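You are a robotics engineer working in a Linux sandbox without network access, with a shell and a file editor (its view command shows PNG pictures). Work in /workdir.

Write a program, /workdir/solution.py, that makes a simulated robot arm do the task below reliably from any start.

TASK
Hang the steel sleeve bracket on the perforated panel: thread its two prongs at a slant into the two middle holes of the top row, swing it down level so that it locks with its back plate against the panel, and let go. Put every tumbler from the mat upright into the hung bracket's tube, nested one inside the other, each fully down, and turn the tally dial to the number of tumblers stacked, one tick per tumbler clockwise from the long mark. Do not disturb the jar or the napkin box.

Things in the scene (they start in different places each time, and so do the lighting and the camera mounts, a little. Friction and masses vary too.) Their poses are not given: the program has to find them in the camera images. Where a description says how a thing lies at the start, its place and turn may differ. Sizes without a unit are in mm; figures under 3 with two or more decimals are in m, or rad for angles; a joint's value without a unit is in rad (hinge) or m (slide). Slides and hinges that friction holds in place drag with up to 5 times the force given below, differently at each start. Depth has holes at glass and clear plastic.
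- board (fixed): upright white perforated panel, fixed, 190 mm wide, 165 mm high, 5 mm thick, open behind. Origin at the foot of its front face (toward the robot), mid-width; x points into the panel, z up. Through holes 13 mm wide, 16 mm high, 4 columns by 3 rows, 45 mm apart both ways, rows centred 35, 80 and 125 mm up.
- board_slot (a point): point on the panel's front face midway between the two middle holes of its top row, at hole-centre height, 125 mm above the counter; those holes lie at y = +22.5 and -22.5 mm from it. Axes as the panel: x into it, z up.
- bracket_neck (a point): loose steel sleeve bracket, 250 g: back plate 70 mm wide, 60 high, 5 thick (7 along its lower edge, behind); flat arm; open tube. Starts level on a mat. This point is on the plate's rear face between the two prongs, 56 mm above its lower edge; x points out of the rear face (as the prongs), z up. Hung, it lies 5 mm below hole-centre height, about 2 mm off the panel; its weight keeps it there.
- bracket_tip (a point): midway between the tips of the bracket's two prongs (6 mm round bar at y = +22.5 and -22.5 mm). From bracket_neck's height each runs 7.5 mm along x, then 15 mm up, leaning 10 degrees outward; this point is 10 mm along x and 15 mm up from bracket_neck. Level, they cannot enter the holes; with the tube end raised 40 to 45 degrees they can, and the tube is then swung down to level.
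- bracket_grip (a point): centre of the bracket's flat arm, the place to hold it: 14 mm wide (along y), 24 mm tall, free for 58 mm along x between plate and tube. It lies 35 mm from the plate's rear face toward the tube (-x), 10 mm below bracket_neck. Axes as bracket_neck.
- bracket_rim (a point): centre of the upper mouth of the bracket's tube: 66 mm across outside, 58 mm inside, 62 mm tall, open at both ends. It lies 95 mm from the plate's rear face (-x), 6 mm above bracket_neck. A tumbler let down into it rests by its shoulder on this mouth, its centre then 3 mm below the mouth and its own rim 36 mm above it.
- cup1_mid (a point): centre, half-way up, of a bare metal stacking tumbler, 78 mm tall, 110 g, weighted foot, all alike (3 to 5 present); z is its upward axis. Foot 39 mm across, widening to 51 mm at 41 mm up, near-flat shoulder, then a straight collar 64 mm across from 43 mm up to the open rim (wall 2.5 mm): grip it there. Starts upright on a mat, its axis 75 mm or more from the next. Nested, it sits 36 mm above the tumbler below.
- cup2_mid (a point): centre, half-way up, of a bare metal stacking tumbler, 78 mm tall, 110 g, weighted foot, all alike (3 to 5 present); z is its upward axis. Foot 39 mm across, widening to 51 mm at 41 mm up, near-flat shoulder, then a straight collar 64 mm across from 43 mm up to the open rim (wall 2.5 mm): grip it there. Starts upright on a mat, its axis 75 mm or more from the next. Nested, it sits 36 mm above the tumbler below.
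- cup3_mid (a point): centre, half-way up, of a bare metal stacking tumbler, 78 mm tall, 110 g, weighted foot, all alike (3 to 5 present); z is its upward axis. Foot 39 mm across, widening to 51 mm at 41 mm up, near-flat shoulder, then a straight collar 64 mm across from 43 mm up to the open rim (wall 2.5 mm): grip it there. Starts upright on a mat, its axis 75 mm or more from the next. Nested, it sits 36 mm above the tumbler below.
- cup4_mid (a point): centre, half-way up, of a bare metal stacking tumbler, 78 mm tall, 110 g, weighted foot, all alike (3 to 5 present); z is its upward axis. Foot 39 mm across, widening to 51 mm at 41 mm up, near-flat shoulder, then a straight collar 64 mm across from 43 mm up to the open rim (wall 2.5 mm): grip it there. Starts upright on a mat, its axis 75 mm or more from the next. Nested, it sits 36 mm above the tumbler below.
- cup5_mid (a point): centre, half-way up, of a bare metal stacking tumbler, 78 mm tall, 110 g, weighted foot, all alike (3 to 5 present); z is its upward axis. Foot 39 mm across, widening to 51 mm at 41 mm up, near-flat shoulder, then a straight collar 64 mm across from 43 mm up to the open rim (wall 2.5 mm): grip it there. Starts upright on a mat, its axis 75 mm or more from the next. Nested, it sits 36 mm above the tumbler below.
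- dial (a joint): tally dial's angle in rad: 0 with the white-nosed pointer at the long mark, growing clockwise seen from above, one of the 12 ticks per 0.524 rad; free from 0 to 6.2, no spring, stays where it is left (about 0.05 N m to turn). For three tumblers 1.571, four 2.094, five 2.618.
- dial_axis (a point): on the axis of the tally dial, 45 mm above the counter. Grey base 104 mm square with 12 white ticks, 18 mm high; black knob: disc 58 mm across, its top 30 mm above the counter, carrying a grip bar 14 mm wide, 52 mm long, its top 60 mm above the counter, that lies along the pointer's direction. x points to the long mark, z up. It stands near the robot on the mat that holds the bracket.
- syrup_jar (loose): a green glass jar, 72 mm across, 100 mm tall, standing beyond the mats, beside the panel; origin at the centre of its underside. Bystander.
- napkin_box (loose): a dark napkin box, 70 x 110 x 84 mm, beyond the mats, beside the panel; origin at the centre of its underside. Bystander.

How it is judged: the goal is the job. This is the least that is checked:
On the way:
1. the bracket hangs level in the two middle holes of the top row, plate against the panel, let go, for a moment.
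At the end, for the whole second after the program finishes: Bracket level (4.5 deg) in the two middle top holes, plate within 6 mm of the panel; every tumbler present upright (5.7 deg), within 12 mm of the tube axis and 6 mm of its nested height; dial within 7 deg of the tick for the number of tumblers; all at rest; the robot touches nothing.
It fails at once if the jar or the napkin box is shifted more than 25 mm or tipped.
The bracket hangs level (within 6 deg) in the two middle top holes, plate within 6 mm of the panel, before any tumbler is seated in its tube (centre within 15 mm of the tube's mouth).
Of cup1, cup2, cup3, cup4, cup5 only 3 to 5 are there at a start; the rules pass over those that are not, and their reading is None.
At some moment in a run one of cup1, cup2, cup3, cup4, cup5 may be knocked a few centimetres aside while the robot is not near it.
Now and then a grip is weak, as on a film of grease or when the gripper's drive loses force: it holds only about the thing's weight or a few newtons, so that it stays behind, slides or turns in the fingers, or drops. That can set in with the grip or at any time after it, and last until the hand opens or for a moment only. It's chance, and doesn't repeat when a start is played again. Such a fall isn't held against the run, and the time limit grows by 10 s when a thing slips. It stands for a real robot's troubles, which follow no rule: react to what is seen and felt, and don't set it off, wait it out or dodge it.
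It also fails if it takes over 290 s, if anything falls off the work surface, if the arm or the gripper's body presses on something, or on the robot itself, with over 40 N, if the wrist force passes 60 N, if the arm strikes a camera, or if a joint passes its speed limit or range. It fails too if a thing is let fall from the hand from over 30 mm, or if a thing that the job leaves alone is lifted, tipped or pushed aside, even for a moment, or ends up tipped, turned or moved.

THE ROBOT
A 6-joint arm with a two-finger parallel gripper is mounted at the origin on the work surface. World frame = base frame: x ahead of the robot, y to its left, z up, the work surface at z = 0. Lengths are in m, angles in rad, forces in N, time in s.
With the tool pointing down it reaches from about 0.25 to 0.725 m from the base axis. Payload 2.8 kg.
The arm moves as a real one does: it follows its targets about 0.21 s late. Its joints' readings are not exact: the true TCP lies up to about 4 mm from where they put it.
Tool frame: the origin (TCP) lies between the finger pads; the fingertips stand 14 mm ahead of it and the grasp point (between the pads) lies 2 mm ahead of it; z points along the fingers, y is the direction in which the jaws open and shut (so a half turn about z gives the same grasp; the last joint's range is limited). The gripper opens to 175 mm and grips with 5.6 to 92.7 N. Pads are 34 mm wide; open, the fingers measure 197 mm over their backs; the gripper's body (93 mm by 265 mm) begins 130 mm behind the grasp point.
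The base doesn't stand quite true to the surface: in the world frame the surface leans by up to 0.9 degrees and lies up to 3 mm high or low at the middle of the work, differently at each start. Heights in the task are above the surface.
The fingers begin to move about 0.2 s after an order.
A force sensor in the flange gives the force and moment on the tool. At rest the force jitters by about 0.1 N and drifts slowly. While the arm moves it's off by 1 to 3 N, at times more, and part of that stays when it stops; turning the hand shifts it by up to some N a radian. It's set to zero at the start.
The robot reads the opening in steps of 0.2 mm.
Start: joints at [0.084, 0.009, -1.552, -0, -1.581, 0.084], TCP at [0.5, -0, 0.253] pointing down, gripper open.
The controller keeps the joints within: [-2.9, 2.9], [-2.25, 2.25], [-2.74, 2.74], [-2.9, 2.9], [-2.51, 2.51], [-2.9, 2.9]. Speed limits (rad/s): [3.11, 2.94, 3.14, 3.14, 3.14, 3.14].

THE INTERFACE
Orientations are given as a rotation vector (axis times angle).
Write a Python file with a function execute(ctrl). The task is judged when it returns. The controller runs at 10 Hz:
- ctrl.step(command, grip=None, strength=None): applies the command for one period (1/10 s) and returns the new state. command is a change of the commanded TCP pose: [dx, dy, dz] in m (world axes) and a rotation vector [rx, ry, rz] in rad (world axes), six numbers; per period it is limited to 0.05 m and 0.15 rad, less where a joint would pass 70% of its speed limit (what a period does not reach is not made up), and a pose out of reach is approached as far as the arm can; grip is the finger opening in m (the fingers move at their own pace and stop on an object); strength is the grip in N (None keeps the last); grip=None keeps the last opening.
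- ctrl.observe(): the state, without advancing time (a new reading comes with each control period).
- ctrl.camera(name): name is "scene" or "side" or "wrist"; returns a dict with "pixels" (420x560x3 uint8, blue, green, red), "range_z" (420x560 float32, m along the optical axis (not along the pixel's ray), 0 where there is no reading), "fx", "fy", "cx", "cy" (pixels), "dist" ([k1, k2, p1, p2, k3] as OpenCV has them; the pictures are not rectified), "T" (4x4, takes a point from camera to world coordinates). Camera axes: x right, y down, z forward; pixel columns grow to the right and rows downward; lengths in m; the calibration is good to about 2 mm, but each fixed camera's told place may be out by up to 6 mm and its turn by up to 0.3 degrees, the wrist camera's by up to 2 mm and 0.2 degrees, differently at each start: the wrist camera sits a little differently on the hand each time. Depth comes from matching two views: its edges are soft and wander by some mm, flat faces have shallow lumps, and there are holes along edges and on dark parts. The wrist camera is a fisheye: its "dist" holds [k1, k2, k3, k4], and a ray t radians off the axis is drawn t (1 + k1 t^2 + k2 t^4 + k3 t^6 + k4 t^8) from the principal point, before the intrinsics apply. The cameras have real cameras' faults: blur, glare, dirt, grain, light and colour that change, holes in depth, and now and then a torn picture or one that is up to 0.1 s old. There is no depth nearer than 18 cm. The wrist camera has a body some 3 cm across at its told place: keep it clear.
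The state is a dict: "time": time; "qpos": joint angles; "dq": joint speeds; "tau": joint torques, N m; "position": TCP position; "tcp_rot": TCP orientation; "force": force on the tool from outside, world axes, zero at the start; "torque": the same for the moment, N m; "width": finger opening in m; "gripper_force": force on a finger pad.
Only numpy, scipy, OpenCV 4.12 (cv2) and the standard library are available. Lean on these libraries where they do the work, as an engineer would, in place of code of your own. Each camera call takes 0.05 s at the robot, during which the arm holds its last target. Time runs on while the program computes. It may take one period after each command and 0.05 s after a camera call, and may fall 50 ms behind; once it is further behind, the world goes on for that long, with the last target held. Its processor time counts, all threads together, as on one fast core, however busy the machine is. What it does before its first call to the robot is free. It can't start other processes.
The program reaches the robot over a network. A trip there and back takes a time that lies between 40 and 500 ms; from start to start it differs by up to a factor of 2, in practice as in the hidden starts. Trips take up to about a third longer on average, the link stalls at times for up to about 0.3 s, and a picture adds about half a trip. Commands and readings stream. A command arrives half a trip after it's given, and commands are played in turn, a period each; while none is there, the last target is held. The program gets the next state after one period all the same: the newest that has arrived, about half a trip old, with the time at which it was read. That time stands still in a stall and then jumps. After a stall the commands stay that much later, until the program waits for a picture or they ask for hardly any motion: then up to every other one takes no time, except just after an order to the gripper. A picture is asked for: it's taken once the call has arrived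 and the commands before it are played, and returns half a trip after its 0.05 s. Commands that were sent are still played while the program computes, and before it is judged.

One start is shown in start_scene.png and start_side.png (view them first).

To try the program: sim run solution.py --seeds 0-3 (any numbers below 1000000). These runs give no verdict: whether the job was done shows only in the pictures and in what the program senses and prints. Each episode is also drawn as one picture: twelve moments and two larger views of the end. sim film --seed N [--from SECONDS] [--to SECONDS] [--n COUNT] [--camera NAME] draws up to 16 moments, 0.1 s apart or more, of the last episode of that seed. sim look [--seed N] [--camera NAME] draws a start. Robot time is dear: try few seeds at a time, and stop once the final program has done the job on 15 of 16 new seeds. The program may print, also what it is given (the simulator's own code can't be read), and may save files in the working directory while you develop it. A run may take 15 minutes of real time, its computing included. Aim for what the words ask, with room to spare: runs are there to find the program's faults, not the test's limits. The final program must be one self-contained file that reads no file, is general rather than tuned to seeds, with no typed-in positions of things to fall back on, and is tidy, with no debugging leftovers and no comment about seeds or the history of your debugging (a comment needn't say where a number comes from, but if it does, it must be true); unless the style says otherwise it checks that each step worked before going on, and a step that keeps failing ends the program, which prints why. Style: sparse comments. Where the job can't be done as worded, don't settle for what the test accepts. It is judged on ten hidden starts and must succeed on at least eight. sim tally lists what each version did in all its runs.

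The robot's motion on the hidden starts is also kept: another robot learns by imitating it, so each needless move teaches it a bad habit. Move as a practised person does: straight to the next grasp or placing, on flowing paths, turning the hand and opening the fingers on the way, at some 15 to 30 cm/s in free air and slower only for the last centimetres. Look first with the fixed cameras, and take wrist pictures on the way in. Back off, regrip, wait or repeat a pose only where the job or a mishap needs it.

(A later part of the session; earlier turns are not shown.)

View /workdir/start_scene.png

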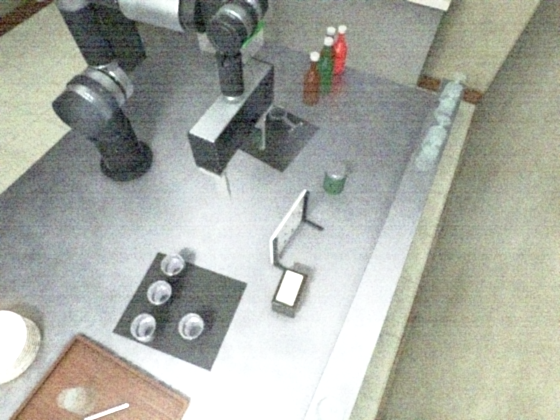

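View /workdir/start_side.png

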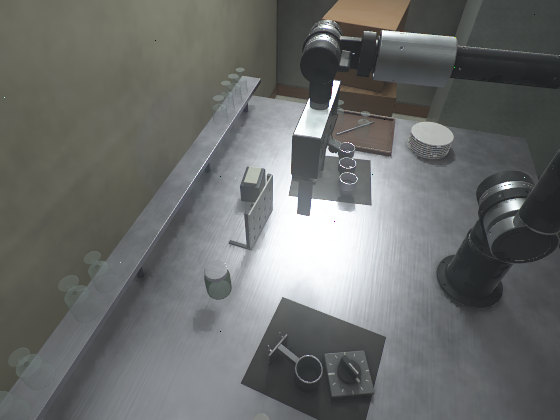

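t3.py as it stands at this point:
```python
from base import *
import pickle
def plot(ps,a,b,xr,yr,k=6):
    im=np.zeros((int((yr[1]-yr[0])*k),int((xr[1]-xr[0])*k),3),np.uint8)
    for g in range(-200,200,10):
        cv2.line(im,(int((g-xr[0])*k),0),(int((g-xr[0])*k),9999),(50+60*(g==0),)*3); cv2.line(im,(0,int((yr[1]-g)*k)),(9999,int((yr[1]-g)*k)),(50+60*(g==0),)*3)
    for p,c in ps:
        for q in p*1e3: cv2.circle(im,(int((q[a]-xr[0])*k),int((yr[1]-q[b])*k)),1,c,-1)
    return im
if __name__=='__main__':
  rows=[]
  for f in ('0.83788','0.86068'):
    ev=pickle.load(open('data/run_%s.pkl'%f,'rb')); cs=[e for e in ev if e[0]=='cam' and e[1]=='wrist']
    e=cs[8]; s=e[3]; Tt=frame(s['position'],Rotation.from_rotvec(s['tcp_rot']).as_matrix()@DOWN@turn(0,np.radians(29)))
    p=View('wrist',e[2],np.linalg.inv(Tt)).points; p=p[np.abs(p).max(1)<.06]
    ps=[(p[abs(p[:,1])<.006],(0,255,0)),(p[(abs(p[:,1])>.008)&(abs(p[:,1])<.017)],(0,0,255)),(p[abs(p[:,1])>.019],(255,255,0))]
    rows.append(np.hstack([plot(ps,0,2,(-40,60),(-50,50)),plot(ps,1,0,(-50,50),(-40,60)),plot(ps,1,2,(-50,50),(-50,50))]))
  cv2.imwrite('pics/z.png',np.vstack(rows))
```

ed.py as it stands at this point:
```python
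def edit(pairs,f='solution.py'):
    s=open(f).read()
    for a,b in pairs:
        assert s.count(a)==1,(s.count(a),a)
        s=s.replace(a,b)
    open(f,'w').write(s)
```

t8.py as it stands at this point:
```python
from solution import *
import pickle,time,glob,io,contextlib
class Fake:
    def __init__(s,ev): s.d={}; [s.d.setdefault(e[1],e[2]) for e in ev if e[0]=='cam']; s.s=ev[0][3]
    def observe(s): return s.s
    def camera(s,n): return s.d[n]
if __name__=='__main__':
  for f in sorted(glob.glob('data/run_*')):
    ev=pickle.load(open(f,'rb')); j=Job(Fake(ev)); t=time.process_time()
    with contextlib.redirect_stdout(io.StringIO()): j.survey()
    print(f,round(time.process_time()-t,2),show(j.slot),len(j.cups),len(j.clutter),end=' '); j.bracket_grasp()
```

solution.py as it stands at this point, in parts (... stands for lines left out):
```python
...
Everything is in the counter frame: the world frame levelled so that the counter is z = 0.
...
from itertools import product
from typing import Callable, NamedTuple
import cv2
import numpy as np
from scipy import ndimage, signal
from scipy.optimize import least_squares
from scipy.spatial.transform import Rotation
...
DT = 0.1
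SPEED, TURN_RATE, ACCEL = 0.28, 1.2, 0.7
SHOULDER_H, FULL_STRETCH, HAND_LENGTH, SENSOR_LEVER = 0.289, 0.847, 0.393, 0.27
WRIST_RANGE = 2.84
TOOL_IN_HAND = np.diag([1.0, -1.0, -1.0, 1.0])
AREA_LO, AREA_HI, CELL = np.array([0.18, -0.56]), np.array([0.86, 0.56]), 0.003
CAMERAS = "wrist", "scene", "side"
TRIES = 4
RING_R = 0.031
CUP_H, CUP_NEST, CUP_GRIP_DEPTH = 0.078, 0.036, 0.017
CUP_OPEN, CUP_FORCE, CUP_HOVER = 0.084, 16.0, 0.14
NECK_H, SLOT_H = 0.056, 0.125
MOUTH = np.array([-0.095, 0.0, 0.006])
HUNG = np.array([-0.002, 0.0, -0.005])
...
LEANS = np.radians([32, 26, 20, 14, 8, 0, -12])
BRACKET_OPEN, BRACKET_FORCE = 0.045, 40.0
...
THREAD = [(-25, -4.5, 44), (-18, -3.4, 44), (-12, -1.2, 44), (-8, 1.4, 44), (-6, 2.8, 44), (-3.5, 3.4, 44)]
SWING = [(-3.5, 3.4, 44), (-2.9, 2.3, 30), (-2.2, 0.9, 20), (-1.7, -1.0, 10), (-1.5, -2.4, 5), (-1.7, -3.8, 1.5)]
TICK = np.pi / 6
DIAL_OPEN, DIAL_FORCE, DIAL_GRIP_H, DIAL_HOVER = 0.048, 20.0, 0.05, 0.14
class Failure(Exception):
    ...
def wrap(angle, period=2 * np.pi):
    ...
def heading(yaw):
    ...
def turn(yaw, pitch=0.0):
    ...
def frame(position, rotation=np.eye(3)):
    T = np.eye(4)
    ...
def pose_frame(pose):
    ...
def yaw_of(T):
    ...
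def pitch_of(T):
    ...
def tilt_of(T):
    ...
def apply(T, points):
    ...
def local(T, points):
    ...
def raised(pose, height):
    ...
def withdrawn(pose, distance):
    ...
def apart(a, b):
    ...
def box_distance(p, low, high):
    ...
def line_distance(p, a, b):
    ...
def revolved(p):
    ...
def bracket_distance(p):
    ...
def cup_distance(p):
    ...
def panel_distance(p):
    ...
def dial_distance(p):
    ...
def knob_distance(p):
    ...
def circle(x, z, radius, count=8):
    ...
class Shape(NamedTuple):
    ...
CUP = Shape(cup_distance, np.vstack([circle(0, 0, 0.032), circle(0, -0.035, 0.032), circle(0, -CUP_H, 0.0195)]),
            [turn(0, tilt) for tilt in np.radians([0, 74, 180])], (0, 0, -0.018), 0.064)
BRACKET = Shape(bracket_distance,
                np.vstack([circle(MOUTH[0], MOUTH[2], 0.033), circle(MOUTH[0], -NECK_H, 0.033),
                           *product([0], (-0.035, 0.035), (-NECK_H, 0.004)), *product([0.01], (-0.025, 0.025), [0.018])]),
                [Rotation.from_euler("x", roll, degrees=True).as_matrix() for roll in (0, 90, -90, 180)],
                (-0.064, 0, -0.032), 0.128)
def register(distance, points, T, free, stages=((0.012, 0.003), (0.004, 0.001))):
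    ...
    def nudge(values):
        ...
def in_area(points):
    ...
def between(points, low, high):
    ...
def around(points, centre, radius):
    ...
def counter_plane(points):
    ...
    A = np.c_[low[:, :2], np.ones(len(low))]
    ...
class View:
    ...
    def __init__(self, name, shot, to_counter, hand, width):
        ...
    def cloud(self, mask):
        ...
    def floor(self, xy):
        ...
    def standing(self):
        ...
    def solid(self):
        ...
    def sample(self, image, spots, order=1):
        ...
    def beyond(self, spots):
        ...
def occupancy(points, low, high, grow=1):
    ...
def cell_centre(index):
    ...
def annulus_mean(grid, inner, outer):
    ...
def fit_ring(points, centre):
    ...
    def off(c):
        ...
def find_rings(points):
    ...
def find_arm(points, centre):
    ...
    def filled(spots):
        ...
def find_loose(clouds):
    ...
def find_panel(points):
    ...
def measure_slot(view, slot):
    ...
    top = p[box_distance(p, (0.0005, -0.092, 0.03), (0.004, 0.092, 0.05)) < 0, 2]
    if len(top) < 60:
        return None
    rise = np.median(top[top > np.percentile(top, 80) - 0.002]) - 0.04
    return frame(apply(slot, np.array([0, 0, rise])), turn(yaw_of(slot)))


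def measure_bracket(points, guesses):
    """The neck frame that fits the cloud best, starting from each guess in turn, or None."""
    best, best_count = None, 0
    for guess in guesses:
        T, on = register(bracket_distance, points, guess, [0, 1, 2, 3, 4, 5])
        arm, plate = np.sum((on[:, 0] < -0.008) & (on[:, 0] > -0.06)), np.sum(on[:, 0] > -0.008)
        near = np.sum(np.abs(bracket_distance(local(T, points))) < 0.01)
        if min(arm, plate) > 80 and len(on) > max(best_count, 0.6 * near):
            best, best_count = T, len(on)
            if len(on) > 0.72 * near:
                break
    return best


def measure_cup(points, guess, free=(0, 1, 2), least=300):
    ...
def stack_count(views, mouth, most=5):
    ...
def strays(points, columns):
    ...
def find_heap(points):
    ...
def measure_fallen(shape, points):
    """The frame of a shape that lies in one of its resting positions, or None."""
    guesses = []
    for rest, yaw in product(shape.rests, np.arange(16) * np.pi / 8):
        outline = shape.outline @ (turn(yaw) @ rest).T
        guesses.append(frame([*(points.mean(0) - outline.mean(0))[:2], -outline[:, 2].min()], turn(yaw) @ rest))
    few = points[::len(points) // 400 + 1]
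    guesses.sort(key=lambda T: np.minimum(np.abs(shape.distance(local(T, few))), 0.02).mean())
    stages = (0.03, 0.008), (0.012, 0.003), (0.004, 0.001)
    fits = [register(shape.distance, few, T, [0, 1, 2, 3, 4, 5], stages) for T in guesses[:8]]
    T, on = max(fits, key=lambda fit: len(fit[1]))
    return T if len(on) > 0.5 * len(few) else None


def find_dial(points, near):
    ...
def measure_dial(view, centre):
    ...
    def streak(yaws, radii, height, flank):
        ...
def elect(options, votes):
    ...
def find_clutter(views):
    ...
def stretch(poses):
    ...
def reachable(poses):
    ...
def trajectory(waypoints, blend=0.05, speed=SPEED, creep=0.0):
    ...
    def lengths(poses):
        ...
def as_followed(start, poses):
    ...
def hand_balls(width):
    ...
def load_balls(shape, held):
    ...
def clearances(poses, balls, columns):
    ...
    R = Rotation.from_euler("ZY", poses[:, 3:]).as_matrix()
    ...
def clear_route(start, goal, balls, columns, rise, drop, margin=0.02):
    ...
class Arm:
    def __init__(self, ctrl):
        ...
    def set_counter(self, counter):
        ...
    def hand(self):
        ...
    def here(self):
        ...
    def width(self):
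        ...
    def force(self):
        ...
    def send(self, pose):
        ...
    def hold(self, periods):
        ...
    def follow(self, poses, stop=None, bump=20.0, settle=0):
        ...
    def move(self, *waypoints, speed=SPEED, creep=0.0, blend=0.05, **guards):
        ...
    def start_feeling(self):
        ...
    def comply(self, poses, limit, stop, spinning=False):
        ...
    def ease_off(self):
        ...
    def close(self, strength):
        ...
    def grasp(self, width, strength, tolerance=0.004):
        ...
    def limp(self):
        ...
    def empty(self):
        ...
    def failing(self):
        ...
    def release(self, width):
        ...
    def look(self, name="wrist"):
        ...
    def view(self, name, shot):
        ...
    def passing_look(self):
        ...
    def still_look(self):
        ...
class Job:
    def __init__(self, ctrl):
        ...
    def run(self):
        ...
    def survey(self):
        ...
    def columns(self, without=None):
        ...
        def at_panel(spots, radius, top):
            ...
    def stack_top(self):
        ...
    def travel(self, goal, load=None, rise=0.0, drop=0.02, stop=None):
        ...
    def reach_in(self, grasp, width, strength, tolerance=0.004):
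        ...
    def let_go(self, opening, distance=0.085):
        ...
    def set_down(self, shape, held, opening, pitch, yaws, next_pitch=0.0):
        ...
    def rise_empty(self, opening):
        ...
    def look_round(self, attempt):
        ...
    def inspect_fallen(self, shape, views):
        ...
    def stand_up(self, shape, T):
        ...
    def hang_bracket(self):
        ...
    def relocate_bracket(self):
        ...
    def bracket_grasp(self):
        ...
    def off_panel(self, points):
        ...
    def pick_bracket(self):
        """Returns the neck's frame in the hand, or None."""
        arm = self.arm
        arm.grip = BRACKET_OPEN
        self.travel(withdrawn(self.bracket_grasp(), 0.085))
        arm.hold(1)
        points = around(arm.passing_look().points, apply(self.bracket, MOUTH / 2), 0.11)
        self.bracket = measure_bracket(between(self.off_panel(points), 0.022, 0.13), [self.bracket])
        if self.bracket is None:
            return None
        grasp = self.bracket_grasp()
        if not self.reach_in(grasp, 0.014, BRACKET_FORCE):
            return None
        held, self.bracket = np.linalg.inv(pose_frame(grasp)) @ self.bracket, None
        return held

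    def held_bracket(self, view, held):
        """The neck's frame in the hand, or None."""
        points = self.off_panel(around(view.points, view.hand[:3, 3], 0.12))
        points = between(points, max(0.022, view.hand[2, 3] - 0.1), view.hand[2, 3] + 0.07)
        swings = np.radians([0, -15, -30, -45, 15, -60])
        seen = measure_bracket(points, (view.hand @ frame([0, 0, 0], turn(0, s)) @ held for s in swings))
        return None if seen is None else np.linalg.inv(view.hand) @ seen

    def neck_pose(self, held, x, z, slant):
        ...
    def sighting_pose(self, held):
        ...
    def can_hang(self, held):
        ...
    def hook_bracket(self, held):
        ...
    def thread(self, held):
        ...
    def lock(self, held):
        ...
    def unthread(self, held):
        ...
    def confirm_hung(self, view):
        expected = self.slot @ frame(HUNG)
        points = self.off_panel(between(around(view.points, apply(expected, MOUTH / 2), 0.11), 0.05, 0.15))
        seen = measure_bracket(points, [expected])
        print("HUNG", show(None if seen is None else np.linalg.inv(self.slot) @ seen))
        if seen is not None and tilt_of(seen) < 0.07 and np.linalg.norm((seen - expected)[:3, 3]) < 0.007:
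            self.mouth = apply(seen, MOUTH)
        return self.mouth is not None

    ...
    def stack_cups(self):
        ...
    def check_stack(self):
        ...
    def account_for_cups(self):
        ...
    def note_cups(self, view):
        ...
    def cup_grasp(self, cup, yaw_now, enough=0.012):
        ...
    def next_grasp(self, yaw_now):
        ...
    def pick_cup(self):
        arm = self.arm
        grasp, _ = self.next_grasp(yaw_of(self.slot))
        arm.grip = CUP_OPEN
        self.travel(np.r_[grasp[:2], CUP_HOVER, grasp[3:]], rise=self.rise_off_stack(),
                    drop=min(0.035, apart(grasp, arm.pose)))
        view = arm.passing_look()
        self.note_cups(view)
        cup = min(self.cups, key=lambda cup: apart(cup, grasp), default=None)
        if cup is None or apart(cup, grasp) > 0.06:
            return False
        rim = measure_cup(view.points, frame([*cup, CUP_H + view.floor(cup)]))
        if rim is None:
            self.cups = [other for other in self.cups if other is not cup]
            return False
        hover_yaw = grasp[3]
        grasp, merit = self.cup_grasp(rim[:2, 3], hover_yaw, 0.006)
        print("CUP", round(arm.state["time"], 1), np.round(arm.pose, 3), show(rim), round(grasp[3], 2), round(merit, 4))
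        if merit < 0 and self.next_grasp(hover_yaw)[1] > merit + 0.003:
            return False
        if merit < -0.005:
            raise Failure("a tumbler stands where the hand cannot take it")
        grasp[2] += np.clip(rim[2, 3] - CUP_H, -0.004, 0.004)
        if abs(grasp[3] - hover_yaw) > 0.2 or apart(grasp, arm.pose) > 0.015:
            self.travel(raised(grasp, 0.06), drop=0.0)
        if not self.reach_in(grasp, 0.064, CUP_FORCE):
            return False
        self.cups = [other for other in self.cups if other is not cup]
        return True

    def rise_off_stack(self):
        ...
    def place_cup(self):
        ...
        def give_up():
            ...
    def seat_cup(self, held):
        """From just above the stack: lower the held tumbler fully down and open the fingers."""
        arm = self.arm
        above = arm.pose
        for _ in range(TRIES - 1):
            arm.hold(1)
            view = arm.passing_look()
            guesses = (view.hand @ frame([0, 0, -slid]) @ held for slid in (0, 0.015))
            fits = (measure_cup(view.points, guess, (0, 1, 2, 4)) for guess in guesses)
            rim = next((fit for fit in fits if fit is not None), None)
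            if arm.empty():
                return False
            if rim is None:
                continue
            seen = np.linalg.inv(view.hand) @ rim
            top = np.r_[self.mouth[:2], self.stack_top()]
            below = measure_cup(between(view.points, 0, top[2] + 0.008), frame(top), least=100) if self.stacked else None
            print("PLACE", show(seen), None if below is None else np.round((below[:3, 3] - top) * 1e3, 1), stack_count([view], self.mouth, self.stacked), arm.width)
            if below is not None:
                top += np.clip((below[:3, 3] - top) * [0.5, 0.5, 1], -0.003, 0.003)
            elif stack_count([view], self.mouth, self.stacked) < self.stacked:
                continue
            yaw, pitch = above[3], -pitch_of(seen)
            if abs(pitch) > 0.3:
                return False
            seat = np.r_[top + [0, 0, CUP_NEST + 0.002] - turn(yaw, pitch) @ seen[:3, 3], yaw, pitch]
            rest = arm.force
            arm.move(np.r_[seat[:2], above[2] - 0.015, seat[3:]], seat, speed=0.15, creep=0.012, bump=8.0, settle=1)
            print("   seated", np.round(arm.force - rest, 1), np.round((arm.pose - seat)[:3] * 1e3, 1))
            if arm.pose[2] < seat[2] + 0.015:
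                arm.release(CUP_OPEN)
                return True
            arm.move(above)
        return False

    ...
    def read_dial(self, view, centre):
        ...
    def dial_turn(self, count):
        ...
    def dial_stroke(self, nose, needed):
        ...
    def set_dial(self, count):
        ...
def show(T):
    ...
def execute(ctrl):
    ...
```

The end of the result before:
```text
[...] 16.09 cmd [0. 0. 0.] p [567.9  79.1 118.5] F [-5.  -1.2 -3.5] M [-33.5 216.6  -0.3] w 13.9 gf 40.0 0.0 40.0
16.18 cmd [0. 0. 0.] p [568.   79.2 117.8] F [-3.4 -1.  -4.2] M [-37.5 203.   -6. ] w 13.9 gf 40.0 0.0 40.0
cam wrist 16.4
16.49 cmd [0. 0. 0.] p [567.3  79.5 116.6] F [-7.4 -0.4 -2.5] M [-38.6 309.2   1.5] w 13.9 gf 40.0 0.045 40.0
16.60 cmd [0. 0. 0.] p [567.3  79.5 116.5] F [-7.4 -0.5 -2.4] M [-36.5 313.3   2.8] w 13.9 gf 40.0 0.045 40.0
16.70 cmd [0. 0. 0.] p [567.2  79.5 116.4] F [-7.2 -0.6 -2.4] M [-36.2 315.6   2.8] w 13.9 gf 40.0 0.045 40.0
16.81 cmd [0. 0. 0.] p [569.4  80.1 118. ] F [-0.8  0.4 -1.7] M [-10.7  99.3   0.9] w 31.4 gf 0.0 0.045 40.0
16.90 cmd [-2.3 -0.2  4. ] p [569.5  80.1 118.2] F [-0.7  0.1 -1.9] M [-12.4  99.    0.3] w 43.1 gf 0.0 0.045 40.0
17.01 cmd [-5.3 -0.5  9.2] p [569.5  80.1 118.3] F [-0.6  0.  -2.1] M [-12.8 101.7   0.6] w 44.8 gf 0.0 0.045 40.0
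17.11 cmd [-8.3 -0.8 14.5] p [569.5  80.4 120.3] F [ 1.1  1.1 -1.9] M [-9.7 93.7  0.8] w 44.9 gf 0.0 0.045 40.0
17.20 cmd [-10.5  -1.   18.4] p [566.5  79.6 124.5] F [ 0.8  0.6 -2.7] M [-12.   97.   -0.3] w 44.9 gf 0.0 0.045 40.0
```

```bash
cd /workdir; cat > t9.py <<'E'
from t8 import *
from t3 import plot
import sys
ev=pickle.load(open('data/run_0.87390.pkl','rb')); j=Job(Fake(ev))
with contextlib.redirect_stdout(io.StringIO()): j.survey()
held=frame([.029,0,-.011],turn(0,LEANS[0])); ims=[]
for e in ev:
    if e[0]=='cam' and e[1]=='wrist' and 11<e[3]['time']<18.5:
        j.arm.state=e[3]; v=j.arm.view('wrist',e[2]); sl=measure_slot(v,j.slot)
        if e[3]['time']<12: j.slot=sl
        h=j.held_bracket(v,held); print(round(e[3]['time'],1),show(sl),show(h),show(None if h is None else np.linalg.inv(j.slot)@v.hand@h),show(np.linalg.inv(v.hand)@j.arm.hand()))
        p=local(j.slot,v.points); p=p[(abs(p[:,1])<.06)&(abs(p[:,0]+.02)<.09)&(abs(p[:,2])<.06)]
        ims.append(plot([(p[abs(p[:,1])<.006],(0,255,0)),(p[abs(p[:,1])>.019],(255,255,0))],0,2,(-80,20),(-50,50)))
cv2.imwrite('pics/z.png',np.hstack(ims))
E
python3 t9.py
```

View /workdir/pics/z.png

```text
11.3 [602.1, 82.7, 125.2, 5.7, 0.0, 0.0] [28.4, 0.2, -10.6, -0.1, 31.3, 0.5] [-74.8, 6.7, 27.0, 0.3, -0.7, 0.6] [0.1, -0.3, 0.3, -0.0, -0.0, -0.0]
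16.4 None [28.4, -0.0, -10.7, -0.2, 31.7, -0.1] [-5.2, 0.1, -3.4, -0.3, 2.2, 0.0] [-0.3, 0.1, -0.2, 0.0, -0.2, 0.0]
17.9 None None None [-0.6, 0.0, 2.2, -0.0, 0.1, 0.0]
```

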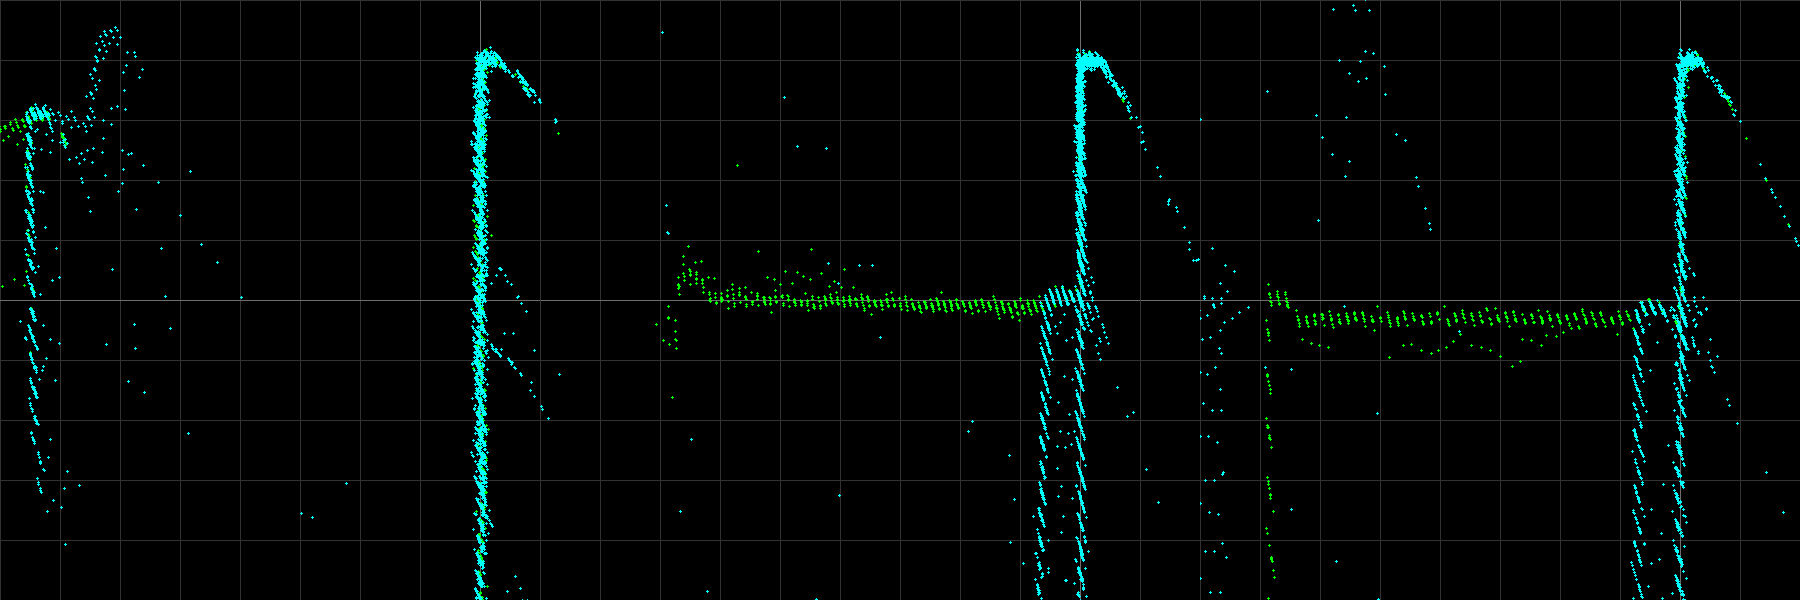

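```bash
cd /workdir; python3 - <<'E'
from ed import edit
edit([
("def measure_bracket(points, guesses):","def measure_bracket(view, points, guesses):"),
("""        T, on = register(bracket_distance, points, guess, [0, 1, 2, 3, 4, 5])
""","""        T, _ = register(bracket_distance, points, guess, ALL_AXES, ((0.012, 0.003),))
        # Either face of the thin plate fits: restart from behind to settle on the one the camera sees.
        behind = frame([-0.005 * np.sign(local(T, view.T[:3, 3])[0] + 0.0025), 0, 0])
        T, on = register(bracket_distance, points, T @ behind, ALL_AXES, ((0.008, 0.003), (0.004, 0.001)))
"""),
("T, [0, 1, 2, 3, 4, 5], stages)","T, ALL_AXES, stages)"),
("TRIES = 4\n","ALL_AXES = [0, 1, 2, 3, 4, 5]\nTRIES = 4\n"),
("""        points = around(arm.passing_look().points, apply(self.bracket, MOUTH / 2), 0.11)
        self.bracket = measure_bracket(between(self.off_panel(points), 0.022, 0.13), [self.bracket])
""","""        view = arm.passing_look()
        points = self.off_panel(around(view.points, apply(self.bracket, MOUTH / 2), 0.11))
        self.bracket = measure_bracket(view, between(points, 0.022, 0.13), [self.bracket])
"""),
("measure_bracket(points, (view.hand","measure_bracket(view, points, (view.hand"),
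("measure_bracket(points, [expected])","measure_bracket(view, points, [expected])"),
])
E
python3 t9.py; cat > t10.py <<'E'
from t8 import *
rng=np.random.default_rng(0)
for f in sorted(glob.glob('data/run_*')):
    ev=pickle.load(open(f,'rb')); j=Job(Fake(ev))
    with contextlib.redirect_stdout(io.StringIO()): j.survey()
    e=[e for e in ev if e[0]=='cam' and e[1]=='wrist'][1]; j.arm.state=e[3]; v=j.arm.view('wrist',e[2])
    pts=between(j.off_panel(around(v.points,apply(j.bracket,MOUTH/2),.11)),.022,.13)
    R=[show(measure_bracket(v,pts,[j.bracket@frame(rng.uniform(-1,1,3)*[.009,.009,.003],turn(rng.uniform(-.06,.06)))])) for i in range(12)]
    ok=[r for r in R if r]; print(f,len(ok),np.round(np.mean(ok,0),1),np.round(np.ptp(ok,axis=0),1))
E
python3 t10.py
```

```text
11.3 [602.1, 82.7, 125.2, 5.7, 0.0, 0.0] [32.5, 0.7, -13.0, -0.2, 31.2, -0.1] [-70.0, 7.2, 27.1, 0.2, -0.8, 0.0] [0.1, -0.3, 0.3, -0.0, -0.0, -0.0]
16.4 None [32.5, 0.6, -13.0, -0.4, 31.3, -0.3] [-0.5, 0.7, -3.4, -0.4, 1.7, -0.1] [-0.3, 0.1, -0.2, 0.0, -0.2, 0.0]
17.9 None [40.9, -0.7, -73.1, -0.6, 29.2, 0.8] [-2.4, -0.5, 19.9, -0.5, -1.0, 1.0] [-0.6, 0.0, 2.2, -0.0, 0.1, 0.0]
data/run_0.83547.pkl 12 [ 4.750e+02  3.141e+02  5.370e+01  8.400e+00 -0.000e+00  1.000e-01] [0.  0.  0.  0.  0.1 0. ]
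data/run_0.83788.pkl 12 [6.096e+02 2.142e+02 5.450e+01 1.900e+00 4.000e-01 0.000e+00] [0.1 0.3 0.  0.1 0.2 0.3]
data/run_0.84828.pkl 12 [ 6.022e+02  2.494e+02  5.450e+01  2.460e+01 -3.000e-01  2.000e-01] [0. 0. 0. 0. 0. 0.]
data/run_0.85086.pkl 12 [5.972e+02 2.396e+02 5.450e+01 9.600e+00 0.000e+00 2.000e-01] [0.  0.4 0.1 0.2 0.1 0.2]
data/run_0.85169.pkl 12 [6.17e+02 2.10e+02 5.50e+01 2.20e+00 2.00e-01 0.00e+00] [0. 0. 0. 0. 0. 0.]
data/run_0.86068.pkl 12 [ 557.2 -117.5   56.6   43.6    0.    -0.7] [0.1 0.  0.2 0.1 0.2 0.1]
data/run_0.87390.pkl 12 [5.699e+02 2.731e+02 5.590e+01 2.190e+01 0.000e+00 2.000e-01] [0. 0. 0. 0. 0. 0.]
```

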